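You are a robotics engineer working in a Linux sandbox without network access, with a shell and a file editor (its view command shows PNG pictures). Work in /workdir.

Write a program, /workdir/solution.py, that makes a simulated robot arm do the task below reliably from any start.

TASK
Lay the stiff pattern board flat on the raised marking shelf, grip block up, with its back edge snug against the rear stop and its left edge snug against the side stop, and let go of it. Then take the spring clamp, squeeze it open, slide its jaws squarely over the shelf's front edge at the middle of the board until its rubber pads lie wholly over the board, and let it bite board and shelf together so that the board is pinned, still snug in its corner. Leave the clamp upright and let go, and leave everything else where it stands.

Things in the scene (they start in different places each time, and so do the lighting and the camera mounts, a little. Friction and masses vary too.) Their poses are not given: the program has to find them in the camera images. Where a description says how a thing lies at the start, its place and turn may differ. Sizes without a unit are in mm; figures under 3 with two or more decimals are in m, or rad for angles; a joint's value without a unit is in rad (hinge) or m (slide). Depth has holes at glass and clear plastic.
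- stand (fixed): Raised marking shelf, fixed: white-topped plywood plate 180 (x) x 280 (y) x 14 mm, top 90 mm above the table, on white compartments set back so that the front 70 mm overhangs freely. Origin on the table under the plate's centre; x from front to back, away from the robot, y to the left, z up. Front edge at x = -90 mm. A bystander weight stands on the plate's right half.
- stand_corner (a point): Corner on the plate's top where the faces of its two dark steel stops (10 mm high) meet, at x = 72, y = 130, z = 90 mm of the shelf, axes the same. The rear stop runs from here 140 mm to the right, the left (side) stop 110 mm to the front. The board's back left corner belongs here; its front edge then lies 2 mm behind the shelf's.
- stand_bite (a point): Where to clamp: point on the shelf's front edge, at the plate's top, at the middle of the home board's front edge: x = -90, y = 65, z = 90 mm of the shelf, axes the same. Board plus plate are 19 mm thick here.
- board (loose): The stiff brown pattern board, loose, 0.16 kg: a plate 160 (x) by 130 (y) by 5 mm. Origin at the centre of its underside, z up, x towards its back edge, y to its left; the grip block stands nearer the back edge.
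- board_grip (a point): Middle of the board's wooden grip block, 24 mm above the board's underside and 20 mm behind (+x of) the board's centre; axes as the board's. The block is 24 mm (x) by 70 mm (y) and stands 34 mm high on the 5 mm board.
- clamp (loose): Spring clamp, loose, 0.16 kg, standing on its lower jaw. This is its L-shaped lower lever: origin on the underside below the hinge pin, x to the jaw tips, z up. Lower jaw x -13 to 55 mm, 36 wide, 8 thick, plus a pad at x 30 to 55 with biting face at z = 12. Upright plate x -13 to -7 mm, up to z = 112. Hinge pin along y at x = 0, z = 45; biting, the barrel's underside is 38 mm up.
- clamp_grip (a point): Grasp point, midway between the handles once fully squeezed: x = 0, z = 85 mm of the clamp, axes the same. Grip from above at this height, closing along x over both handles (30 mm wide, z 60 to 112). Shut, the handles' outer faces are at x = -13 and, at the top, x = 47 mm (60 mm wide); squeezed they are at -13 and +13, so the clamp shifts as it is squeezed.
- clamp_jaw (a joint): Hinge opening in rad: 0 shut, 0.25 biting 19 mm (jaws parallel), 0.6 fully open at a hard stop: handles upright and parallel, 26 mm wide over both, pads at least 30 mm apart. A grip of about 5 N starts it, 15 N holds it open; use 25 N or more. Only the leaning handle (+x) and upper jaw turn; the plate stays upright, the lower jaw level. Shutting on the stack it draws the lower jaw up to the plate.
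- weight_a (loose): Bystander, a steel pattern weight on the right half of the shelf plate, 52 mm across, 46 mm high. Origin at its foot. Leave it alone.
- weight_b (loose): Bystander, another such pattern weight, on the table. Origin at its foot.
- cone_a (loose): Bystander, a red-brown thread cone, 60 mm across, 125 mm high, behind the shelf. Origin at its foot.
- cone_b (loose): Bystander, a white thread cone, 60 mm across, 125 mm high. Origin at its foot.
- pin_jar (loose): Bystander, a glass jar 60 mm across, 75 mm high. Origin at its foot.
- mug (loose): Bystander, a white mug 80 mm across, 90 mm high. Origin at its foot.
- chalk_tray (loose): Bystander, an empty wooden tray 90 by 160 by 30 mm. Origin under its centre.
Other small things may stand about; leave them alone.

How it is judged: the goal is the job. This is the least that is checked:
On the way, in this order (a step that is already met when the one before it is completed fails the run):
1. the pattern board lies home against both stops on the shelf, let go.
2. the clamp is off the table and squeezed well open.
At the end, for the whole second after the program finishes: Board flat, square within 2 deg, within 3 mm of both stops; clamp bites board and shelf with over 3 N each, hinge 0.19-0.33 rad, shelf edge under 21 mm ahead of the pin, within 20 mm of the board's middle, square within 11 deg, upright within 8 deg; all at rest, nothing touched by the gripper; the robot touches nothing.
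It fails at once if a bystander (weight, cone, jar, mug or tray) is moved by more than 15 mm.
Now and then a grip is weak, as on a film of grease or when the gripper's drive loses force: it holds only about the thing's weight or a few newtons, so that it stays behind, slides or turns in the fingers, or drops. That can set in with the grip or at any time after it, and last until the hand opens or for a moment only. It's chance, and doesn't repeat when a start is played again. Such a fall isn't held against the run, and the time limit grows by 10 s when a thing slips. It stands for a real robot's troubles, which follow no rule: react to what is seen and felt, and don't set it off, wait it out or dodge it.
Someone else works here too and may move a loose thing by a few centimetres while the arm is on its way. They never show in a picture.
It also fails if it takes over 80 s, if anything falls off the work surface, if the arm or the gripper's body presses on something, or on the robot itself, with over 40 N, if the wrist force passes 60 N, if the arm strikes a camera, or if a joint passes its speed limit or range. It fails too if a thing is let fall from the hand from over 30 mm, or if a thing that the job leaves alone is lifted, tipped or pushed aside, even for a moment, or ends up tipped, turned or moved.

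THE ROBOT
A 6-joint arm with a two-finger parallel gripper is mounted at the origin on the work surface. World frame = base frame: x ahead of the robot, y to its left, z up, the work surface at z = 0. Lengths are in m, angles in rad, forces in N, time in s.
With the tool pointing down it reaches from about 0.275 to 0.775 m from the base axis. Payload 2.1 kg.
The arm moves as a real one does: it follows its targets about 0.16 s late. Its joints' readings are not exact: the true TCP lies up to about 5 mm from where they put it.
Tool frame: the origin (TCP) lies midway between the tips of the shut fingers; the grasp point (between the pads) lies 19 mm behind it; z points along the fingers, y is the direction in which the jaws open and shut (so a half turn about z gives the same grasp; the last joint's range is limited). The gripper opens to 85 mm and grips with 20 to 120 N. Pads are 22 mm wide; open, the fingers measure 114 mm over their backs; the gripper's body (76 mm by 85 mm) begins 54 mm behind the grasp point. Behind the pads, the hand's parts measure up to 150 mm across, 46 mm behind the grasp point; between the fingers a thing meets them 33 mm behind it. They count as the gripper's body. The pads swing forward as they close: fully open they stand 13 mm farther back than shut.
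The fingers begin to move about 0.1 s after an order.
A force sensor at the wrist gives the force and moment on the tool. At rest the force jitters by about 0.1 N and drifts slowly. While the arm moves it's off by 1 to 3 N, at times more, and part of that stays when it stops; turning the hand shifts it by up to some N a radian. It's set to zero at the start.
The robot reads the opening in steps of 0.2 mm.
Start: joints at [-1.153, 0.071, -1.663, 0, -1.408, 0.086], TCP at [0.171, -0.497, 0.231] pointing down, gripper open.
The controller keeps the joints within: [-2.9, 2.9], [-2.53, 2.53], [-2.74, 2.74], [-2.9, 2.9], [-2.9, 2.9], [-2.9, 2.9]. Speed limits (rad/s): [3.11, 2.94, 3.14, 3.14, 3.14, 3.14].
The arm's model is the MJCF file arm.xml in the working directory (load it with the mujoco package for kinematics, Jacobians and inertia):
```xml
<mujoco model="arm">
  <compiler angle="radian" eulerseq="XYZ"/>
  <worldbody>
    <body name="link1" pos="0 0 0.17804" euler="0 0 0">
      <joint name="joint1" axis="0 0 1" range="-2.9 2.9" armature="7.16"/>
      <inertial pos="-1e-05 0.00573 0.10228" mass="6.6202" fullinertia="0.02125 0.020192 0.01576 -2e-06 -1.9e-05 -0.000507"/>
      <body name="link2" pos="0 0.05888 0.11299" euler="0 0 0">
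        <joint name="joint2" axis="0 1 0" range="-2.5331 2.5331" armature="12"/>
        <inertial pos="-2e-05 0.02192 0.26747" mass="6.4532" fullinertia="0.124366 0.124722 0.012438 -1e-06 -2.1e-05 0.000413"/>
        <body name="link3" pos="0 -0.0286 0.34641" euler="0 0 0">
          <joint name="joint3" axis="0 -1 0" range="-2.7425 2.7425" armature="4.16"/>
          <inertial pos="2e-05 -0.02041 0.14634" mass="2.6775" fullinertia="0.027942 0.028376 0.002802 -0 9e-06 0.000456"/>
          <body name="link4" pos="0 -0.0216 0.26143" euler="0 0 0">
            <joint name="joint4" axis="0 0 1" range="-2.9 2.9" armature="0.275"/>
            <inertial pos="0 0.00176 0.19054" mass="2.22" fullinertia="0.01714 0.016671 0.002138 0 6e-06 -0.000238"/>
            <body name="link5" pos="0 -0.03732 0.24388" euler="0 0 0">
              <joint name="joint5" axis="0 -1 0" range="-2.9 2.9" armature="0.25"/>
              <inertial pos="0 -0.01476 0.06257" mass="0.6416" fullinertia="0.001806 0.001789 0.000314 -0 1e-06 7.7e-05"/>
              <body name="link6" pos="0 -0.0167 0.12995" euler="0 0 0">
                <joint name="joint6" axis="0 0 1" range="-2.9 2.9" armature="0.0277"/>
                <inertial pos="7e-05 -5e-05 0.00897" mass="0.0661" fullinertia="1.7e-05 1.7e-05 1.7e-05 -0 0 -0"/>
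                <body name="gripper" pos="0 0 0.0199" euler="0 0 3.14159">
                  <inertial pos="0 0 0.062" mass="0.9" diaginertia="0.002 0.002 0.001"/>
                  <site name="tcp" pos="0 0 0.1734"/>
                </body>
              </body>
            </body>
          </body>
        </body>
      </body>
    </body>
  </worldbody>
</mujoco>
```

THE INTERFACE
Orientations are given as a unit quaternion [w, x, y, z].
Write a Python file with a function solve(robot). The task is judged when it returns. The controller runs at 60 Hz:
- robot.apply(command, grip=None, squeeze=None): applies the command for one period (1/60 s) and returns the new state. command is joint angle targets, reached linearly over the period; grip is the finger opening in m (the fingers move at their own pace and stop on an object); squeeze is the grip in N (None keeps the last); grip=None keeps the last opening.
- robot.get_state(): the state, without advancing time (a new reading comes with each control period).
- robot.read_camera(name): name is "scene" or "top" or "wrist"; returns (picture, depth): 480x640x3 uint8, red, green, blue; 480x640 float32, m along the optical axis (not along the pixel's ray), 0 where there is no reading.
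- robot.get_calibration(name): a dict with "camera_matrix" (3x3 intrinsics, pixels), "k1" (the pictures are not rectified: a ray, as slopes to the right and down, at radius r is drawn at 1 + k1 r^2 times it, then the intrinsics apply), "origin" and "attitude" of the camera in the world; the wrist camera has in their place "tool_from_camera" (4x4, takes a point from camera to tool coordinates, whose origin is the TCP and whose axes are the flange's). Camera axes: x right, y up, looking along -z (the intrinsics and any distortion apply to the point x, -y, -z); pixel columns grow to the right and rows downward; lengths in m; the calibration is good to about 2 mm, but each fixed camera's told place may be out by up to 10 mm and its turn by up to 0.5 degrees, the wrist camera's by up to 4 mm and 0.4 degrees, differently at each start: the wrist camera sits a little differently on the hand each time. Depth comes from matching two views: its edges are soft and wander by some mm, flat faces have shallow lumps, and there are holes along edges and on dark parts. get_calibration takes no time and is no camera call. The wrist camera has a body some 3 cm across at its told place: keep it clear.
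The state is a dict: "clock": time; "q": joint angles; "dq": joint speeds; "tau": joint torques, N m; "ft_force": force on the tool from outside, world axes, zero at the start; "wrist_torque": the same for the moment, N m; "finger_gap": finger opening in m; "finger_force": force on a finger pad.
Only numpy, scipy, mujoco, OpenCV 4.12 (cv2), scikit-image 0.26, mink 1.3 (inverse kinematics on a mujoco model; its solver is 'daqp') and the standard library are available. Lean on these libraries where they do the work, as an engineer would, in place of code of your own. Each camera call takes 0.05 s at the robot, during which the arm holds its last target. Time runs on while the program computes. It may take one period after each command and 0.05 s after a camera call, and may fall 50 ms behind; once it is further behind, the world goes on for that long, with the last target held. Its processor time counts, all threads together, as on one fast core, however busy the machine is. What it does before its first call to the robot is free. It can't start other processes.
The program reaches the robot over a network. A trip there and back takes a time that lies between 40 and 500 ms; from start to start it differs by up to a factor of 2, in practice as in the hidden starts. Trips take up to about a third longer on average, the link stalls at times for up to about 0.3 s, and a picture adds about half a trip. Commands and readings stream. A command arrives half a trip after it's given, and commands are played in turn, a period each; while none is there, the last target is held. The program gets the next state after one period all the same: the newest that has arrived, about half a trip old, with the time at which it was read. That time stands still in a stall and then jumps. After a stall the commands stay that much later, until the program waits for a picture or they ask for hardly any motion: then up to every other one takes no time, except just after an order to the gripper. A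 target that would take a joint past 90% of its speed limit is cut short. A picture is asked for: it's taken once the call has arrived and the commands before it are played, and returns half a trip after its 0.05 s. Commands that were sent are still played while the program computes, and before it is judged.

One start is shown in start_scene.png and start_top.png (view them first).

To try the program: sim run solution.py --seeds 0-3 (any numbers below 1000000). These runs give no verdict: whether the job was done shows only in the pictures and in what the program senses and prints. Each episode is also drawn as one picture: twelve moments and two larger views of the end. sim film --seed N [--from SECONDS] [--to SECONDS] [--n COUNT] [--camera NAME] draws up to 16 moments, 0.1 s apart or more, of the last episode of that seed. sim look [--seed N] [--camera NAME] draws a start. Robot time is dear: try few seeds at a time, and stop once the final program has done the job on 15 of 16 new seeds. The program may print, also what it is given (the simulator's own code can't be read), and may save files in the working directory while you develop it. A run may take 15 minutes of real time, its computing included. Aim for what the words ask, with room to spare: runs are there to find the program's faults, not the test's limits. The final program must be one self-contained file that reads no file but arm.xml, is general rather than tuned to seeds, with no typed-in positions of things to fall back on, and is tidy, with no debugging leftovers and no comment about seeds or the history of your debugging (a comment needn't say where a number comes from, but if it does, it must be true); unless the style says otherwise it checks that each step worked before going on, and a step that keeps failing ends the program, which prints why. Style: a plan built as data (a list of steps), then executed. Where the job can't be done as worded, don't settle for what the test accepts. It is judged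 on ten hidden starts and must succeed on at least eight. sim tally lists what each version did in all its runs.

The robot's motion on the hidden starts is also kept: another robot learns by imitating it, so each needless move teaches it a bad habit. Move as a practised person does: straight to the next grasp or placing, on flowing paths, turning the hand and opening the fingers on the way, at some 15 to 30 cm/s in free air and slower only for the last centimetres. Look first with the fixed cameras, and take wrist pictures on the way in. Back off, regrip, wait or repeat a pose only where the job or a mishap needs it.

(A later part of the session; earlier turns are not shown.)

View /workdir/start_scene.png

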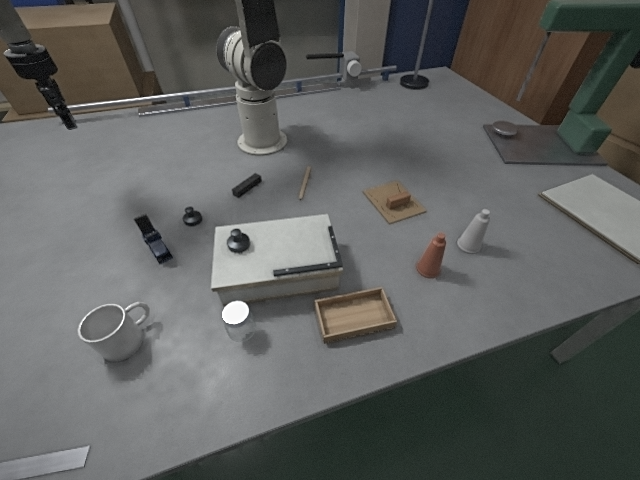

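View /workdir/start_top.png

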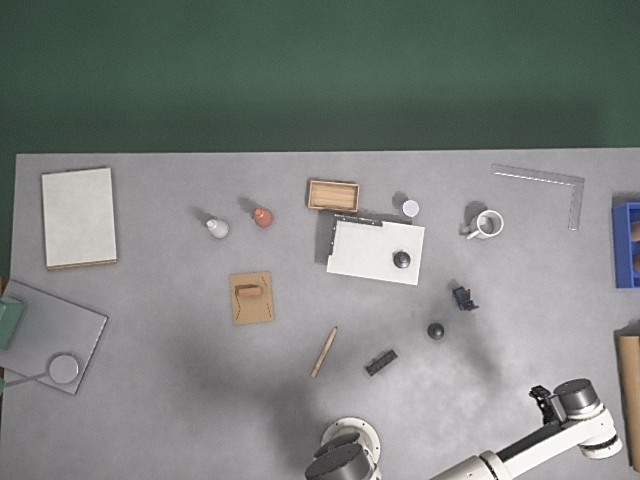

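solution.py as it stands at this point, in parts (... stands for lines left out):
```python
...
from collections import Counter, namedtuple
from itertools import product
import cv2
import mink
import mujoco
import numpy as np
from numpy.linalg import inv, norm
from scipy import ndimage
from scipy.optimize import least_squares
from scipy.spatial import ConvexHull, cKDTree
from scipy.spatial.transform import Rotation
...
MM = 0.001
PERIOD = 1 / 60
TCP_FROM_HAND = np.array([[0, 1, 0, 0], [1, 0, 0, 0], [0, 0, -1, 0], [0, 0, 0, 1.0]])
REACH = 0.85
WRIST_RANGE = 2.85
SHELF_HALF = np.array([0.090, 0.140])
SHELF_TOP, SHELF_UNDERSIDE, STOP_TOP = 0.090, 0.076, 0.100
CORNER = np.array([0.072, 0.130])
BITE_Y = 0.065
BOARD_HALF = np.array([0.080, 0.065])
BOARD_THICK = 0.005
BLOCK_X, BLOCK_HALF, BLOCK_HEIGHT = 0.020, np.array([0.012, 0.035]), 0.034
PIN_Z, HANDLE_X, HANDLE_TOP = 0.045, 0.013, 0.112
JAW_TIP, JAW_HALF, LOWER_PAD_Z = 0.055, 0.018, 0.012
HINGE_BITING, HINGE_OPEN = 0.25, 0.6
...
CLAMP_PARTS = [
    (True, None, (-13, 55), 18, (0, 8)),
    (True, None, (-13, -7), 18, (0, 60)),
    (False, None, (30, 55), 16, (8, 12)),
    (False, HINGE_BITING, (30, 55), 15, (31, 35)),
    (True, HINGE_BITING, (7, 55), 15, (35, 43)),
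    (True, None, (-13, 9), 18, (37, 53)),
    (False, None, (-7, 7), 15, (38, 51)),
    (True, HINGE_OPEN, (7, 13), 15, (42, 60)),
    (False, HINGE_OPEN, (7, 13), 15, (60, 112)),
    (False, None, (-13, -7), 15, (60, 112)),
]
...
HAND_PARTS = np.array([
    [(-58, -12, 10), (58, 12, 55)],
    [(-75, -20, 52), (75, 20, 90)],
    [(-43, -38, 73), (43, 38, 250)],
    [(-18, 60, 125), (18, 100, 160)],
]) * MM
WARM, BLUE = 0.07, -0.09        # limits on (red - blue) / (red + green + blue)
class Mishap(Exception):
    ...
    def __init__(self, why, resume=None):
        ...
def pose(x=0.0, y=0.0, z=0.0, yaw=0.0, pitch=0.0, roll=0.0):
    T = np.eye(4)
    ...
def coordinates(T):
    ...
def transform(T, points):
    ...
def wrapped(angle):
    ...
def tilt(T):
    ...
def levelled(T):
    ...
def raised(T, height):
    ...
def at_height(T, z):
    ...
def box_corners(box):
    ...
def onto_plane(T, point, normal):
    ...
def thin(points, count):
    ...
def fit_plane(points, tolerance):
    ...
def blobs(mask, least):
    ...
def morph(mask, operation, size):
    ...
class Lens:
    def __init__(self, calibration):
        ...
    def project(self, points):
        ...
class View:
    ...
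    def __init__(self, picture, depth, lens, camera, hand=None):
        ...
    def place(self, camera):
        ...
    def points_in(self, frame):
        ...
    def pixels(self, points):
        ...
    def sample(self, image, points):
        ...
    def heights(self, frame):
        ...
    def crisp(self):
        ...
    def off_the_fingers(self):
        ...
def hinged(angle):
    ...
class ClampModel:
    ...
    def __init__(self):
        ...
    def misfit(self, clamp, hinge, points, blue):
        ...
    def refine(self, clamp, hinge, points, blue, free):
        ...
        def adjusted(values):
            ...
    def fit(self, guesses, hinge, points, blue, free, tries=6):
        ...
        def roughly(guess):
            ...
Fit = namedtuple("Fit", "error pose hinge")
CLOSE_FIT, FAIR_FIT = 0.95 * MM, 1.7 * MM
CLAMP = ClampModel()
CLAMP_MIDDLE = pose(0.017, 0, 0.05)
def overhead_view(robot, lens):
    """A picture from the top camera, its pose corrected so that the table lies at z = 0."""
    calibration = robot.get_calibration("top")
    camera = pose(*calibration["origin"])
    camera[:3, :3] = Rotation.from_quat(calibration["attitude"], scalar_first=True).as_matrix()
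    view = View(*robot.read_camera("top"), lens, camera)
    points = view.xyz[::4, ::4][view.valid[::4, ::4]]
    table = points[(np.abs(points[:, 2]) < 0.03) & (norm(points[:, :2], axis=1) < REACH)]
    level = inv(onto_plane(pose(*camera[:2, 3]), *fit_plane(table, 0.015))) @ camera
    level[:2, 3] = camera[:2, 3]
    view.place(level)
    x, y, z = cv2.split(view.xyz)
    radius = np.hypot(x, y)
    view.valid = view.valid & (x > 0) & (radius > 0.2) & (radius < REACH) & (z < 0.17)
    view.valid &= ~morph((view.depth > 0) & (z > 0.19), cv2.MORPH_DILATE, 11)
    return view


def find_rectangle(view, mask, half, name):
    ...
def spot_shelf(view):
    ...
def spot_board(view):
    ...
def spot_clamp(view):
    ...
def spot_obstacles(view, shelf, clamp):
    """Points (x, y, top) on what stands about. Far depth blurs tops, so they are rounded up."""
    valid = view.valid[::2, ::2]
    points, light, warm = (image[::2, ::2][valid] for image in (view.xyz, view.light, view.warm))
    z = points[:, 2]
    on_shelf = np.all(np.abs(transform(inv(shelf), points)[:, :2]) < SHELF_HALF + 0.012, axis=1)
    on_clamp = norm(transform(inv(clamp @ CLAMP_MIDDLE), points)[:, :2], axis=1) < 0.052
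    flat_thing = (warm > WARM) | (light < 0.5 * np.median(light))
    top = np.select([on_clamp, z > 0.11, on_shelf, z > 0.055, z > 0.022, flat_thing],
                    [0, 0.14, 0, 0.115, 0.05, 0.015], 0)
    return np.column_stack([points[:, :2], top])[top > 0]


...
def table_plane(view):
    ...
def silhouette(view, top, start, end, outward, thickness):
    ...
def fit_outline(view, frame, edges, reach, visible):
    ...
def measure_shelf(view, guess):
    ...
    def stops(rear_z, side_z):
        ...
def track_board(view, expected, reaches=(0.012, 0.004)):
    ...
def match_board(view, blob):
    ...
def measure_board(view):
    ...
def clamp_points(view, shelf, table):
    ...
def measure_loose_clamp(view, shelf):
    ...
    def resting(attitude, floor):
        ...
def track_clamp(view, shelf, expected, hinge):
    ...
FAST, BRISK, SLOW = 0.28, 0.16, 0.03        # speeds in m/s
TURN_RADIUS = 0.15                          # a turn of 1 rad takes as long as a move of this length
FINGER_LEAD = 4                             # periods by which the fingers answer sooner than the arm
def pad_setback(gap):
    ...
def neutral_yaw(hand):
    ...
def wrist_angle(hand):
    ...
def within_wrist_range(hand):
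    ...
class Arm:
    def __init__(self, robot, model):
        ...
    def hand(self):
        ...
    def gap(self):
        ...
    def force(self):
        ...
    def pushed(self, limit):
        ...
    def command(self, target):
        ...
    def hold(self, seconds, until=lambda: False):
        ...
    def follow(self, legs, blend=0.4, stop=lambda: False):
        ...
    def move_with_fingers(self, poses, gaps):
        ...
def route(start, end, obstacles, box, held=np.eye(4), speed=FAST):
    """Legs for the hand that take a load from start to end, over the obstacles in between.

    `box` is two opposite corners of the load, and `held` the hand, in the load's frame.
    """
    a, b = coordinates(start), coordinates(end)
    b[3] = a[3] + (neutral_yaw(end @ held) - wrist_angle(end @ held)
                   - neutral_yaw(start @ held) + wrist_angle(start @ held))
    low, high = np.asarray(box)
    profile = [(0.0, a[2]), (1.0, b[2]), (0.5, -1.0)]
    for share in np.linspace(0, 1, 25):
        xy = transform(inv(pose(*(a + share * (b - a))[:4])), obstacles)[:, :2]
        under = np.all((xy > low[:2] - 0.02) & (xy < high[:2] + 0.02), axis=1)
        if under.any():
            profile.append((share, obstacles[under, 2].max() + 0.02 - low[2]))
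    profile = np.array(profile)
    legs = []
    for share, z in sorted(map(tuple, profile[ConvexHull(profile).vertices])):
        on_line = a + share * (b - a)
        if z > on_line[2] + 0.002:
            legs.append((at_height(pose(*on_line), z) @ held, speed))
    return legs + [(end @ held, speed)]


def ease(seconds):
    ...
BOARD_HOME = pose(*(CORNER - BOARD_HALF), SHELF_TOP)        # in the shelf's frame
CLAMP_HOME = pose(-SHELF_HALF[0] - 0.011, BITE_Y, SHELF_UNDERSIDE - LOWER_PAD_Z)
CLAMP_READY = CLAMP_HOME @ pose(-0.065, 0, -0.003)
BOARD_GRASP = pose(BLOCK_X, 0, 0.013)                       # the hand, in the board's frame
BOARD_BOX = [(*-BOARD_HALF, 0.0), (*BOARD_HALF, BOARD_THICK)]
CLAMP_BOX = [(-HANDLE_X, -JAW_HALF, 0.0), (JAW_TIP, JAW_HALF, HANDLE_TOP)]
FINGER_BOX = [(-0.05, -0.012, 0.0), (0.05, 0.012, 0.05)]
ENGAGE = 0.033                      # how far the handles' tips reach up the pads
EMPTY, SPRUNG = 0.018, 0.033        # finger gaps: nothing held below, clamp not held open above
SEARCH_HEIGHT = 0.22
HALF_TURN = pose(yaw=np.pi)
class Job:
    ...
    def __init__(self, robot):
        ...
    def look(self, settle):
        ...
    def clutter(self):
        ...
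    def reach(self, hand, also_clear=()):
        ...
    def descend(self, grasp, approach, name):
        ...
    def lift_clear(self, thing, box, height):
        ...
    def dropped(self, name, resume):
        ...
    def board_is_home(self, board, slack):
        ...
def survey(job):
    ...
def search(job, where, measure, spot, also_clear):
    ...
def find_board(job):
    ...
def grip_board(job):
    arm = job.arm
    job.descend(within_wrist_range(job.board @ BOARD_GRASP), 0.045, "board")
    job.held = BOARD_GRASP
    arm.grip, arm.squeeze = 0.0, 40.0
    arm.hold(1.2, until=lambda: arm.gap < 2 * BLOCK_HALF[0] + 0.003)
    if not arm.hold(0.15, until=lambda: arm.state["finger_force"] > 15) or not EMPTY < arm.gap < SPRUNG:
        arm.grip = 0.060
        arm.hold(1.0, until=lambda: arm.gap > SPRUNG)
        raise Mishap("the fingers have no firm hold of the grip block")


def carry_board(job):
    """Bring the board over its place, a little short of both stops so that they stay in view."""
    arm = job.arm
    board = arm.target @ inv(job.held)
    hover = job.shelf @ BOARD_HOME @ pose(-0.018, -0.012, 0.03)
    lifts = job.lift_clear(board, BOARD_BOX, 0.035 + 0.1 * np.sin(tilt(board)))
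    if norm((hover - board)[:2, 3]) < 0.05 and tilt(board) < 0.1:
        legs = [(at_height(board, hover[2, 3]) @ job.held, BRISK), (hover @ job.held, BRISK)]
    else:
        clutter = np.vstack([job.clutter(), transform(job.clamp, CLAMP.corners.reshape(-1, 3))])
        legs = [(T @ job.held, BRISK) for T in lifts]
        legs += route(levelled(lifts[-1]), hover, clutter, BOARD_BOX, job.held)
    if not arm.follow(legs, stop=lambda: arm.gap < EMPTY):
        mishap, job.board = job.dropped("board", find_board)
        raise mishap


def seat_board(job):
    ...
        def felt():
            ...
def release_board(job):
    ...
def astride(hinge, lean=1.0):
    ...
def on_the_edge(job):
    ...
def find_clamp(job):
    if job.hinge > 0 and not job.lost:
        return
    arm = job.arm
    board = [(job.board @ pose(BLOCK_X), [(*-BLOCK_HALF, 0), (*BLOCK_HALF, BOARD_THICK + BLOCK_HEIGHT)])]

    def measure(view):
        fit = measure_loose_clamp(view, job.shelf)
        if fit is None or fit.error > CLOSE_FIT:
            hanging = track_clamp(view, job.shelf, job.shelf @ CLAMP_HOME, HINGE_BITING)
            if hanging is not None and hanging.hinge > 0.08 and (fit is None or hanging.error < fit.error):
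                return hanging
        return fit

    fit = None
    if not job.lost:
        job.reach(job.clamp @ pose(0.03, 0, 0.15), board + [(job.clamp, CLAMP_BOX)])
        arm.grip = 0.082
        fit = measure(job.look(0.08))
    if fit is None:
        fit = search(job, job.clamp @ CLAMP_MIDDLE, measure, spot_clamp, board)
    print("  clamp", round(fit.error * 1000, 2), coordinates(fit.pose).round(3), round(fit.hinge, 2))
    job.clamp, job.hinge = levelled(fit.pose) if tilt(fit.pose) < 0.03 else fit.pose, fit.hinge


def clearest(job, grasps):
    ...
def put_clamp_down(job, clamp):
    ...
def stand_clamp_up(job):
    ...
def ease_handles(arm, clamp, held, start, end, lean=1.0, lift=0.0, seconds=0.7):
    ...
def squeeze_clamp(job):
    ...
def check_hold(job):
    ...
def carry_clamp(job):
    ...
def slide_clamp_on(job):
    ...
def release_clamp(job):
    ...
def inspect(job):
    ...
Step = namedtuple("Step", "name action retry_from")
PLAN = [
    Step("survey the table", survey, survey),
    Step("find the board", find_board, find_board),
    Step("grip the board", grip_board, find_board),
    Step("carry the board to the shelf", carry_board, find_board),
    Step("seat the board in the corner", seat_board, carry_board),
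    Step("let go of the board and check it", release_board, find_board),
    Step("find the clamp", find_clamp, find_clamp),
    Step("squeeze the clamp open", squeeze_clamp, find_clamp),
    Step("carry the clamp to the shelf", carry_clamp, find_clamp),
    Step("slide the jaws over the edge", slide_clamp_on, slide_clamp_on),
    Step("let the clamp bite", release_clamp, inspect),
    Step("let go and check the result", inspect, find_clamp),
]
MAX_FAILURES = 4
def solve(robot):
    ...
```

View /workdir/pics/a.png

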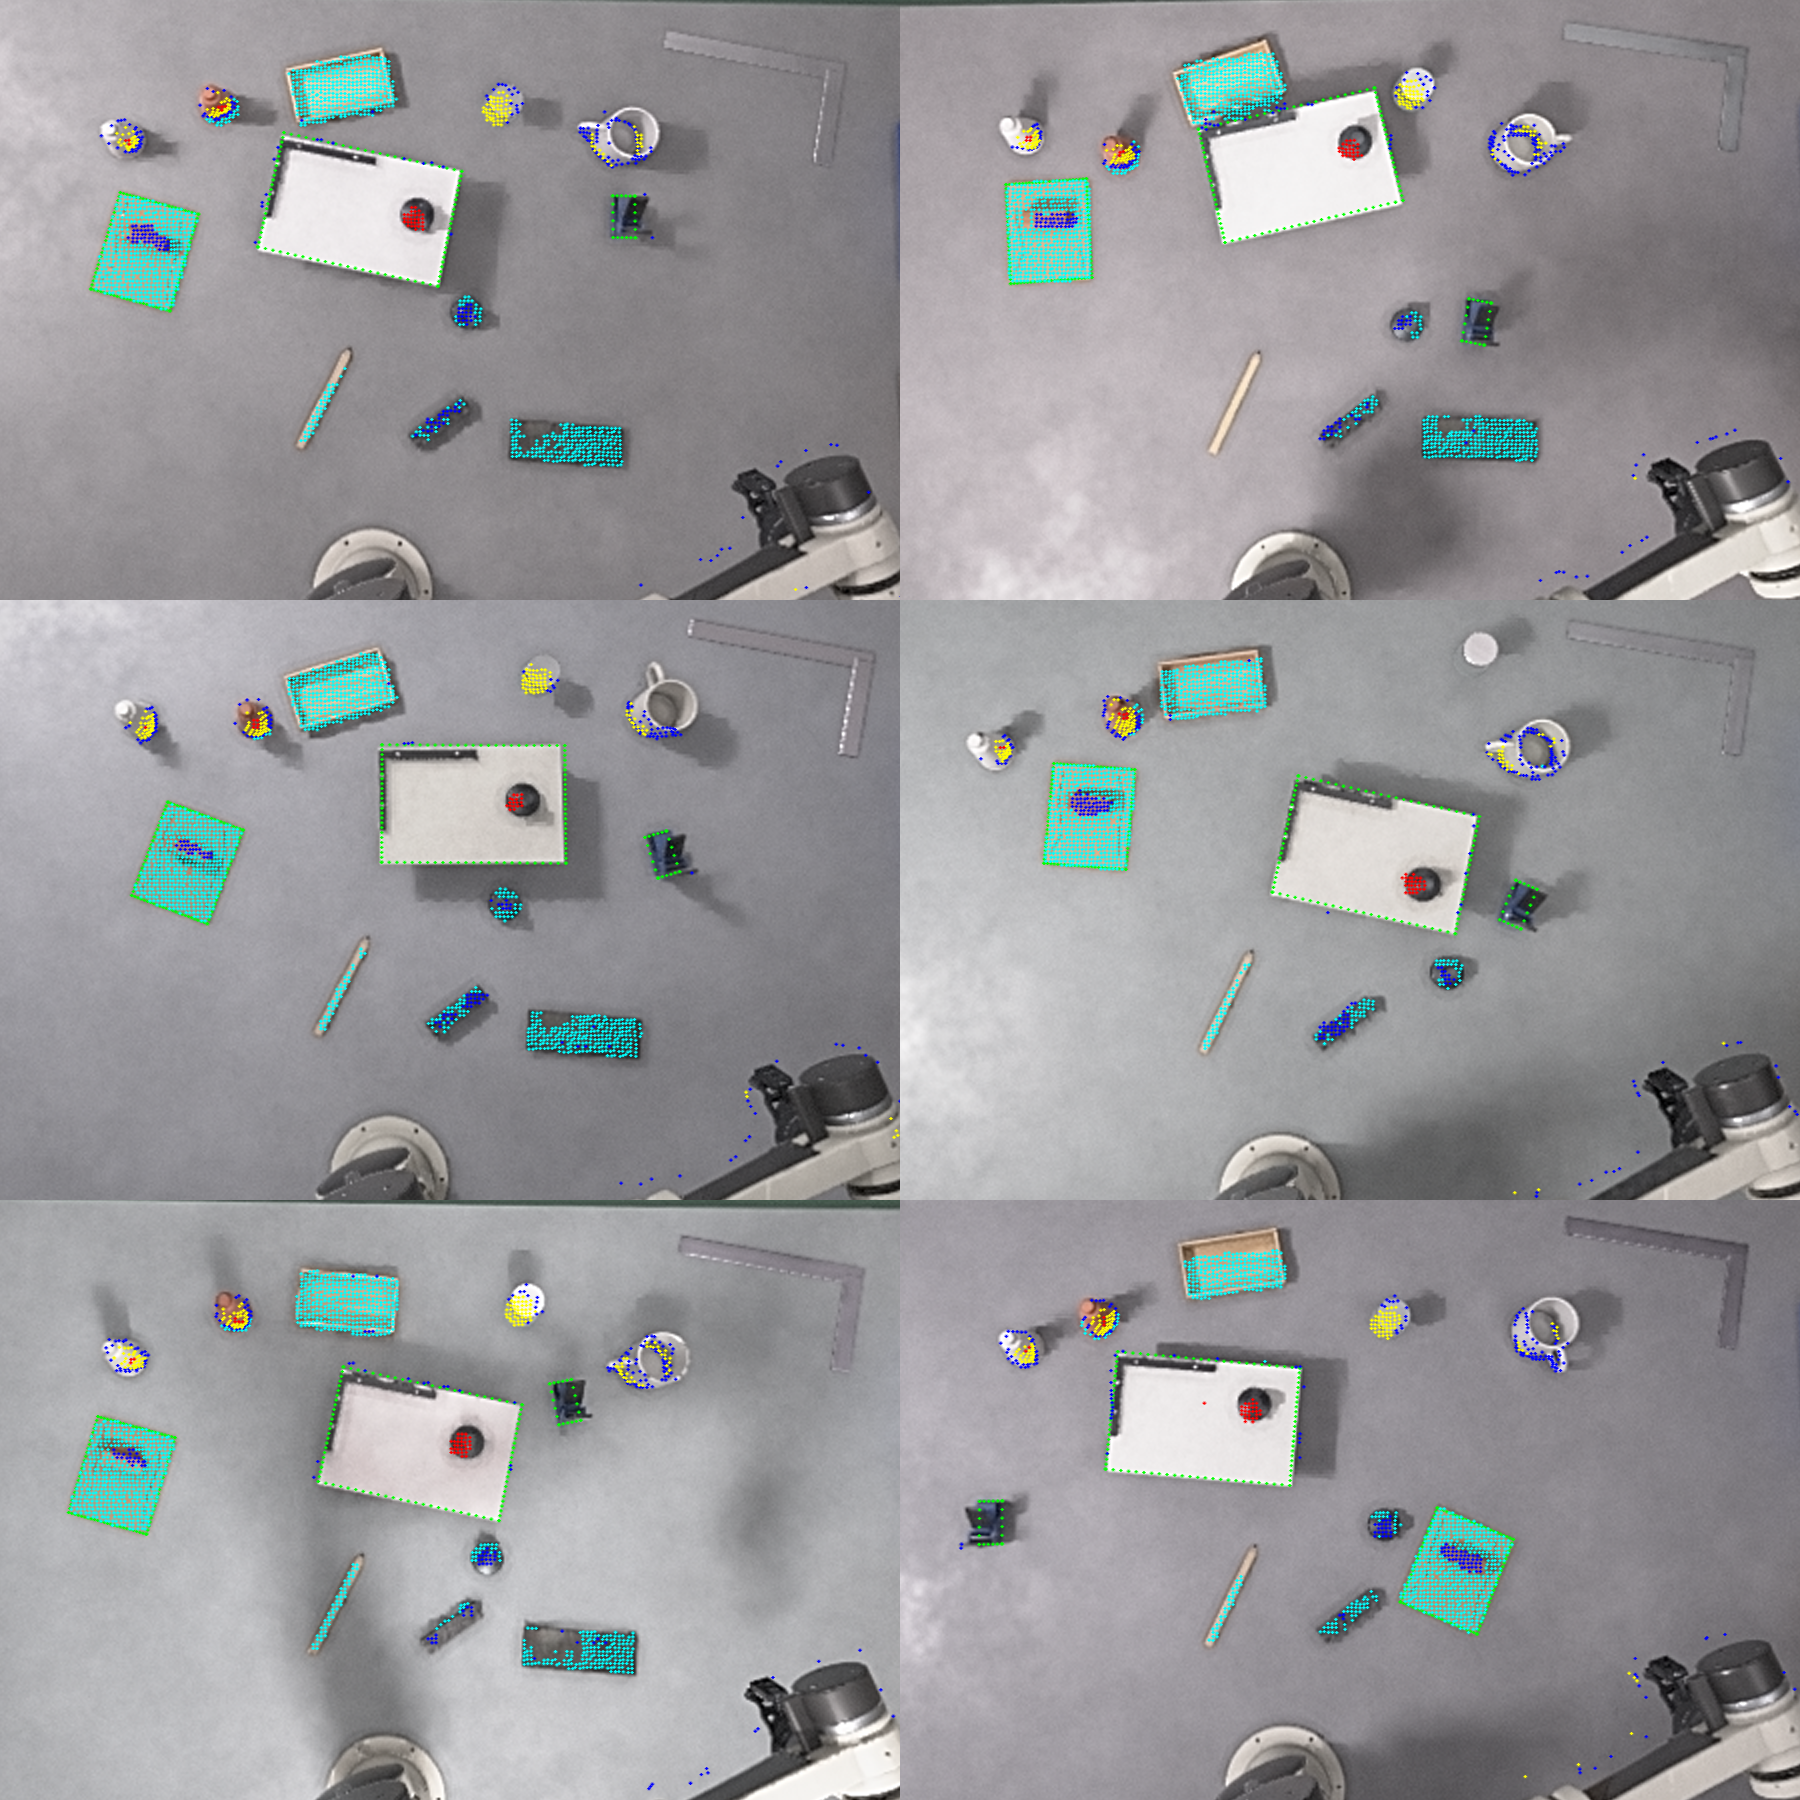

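```bash
cd /workdir; cat > ed.py <<'E'
def edit(*pairs):
    s=open('solution.py').read()
    for a,b in pairs:
        assert s.count(a)==1,(s.count(a),a)
        s=s.replace(a,b)
    open('solution.py','w').write(s)
E
python - <<'E'
from ed import edit
edit(("cv2.MORPH_DILATE, 11)","cv2.MORPH_DILATE, 21)"),
("    z = points[:, 2]\n    on_shelf","    z = cv2.medianBlur(view.xyz[..., 2] * view.valid, 3)[::2, ::2][valid]\n    on_shelf"),
("flat_thing = (warm > WARM)","flat_thing = (warm > 0.6 * WARM)"),
("for share in np.linspace(0, 1, 25):","for share in np.linspace(0, 1, 8 + int(norm((b - a)[:2]) / 0.007)):"),
("""        job.reach(job.clamp @ pose(0.03, 0, 0.15), board + [(job.clamp, CLAMP_BOX)])
        arm.grip = 0.082
""","""        job.reach(job.clamp @ pose(0.035, 0, 0.145), board + [(job.clamp, CLAMP_BOX)])
"""),
("""        return
    arm = job.arm
    board = [""","""        return
    job.arm.grip = 0.082
    board = ["""))
E
cat solution.py rec.py > dev.py; sim run dev.py --seeds 0-3
```

```text
seed 0: ran (22.62 s, 0.31 s of it while the program computed)
  peaks (forces smoothed over 0.04 s; joint_speed as a share of its limit): {'wrist_N': 10.14, 'joint_speed': 0.28}
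  printed:
      held [18.   1.1 14.7  0.9 -3.1 -0.8]
      press [0.001 0.001] [-1.3 -1.7  6.3]
      board off [ 0.9  0.5  0.7  5.9 -1.3  0.5]
      clamp 0.81 [ 0.424 -0.37   0.003 -0.405  0.001 -0.003] 0.0
      grasp costs [np.int64(0), np.int64(0), np.int64(0), np.int64(0), np.int64(0), np.int64(0)]
      in hand 0.59 [ -0.4   2.2  -0.7 -13.3  13.4   8.9] 0.598
      board off [ 1.6  1.4 -0.1  3.3 -0.   0.5]
      clamp off 0.69 [  3.2  -0.5  -1.3   0.8 -11.7   7.9] 0.233
      board off [ 0.1  0.2 -1.2  4.9 -0.3 -0. ]
    21.2 s: the board is pinned in its corner.
    saved data/r9882.pkl
seed 1: ran (22.62 s, 0.33 s of it while the program computed)
  peaks (forces smoothed over 0.04 s; joint_speed as a share of its limit): {'wrist_N': 10.32, 'joint_speed': 0.26}
  printed:
      held [22.   1.8 15.6  2.8 -0.6  1.7]
      press [0.001 0.001] [-5.3 -2.7  3.5]
      board off [ 0.2  0.6  0.3  8.1 -0.7  1.3]
      clamp 0.74 [ 0.391 -0.303  0.003 -0.107  0.    -0.004] 0.0
      grasp costs [np.int64(0), np.int64(0), np.int64(0), np.int64(0), np.int64(0), np.int64(0)]
      in hand 0.66 [ -2.8   1.8  -0.4 -13.6  -9.4   6.1] 0.588
      board off [ 0.5  1.4  0.6  0.3  0.2 -0.8]
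      clamp off 0.83 [  3.1   0.1  -1.2  15.9 -19.4   1.4] 0.227
      board off [-0.5  1.  -1.2  0.1 -0.6  2.9]
    21.2 s: the board is pinned in its corner.
    saved data/r9886.pkl
seed 2: ran (29.71 s, 0.37 s of it while the program computed)
  peaks (forces smoothed over 0.04 s; joint_speed as a share of its limit): {'wrist_N': 27.16, 'joint_speed': 0.38}; upsets: ['board was moved 19 mm at 3.7 s']
  printed:
      held [18.4  2.7 15.5  4.8  4.7 -2.2]
      press [0.001 0.001] [-20.2 -10.6  14.4]
      board off [-2.  -0.2  0.3  5.2 -1.2  0.9]
    10.3 s, let go of the board and check it: the board does not lie snug in the corner
      held [18.7  0.6 13.6  3.2  3.7 -0.5]
      press [0.001 0.001] [-2.9 -2.7  1.8]
      board off [-0.   0.3  0.   5.1  0.1  0.4]
      clamp 0.74 [ 0.573 -0.401  0.003 -0.016 -0.007 -0.003] 0.0
      grasp costs [np.int64(0), np.int64(0), np.int64(0), np.int64(0), np.int64(0), np.int64(0)]
      in hand 0.66 [ 1.5  3.6 -0.9 -7.8  3.7 10.8] 0.608
      board off [ 0.5  1.8  1.6 -3.2 -2.   1.1]
      clamp off 0.73 [  2.5   1.9  -0.5 -18.6 -22.5  13.2] 0.23
      board off [ 0.4 -0.4 -0.   3.5 -3.2  0.3]
    28.3 s: the board is pinned in its corner.
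    saved data/r9885.pkl
seed 3: ran (23.14 s, 0.3 s of it while the program computed)
  peaks (forces smoothed over 0.04 s; joint_speed as a share of its limit): {'wrist_N': 12.99, 'joint_speed': 0.26}; upsets: ['board was moved 25 mm at 3.0 s']
  printed:
      held [19.2  2.2 14.7  4.3 -1.9 -0.1]
      press [0.001 0.001] [-4.6 -1.4  1.4]
      board off [-0.6  0.4  0.3  3.5 -1.  -0.3]
      clamp 0.84 [ 0.5   -0.433  0.003  0.237  0.001 -0.006] 0.0
      grasp costs [np.int64(0), np.int64(0), np.int64(0), np.int64(0), np.int64(0), np.int64(0)]
      in hand 0.66 [ -1.1   3.8  -0.4 -13.3  11.2   7.1] 0.596
      board off [-0.1  1.1 -0.2 -2.1 -0.1 -0.1]
      clamp off 0.95 [  1.9   2.7  -1.8 -14.  -10.8  32.3] 0.243
      board off [-2.2  0.1 -1.3 -0.3  0.3  1.1]
    21.7 s: the board is pinned in its corner.
    saved data/r9883.pkl
seed 0 drawn, picture: /workdir/pics/film_17_0.png
seed 1 drawn, picture: /workdir/pics/film_17_1.png
seed 2 drawn, picture: /workdir/pics/film_17_2.png
seed 3 drawn, picture: /workdir/pics/film_17_3.png
4 run
```

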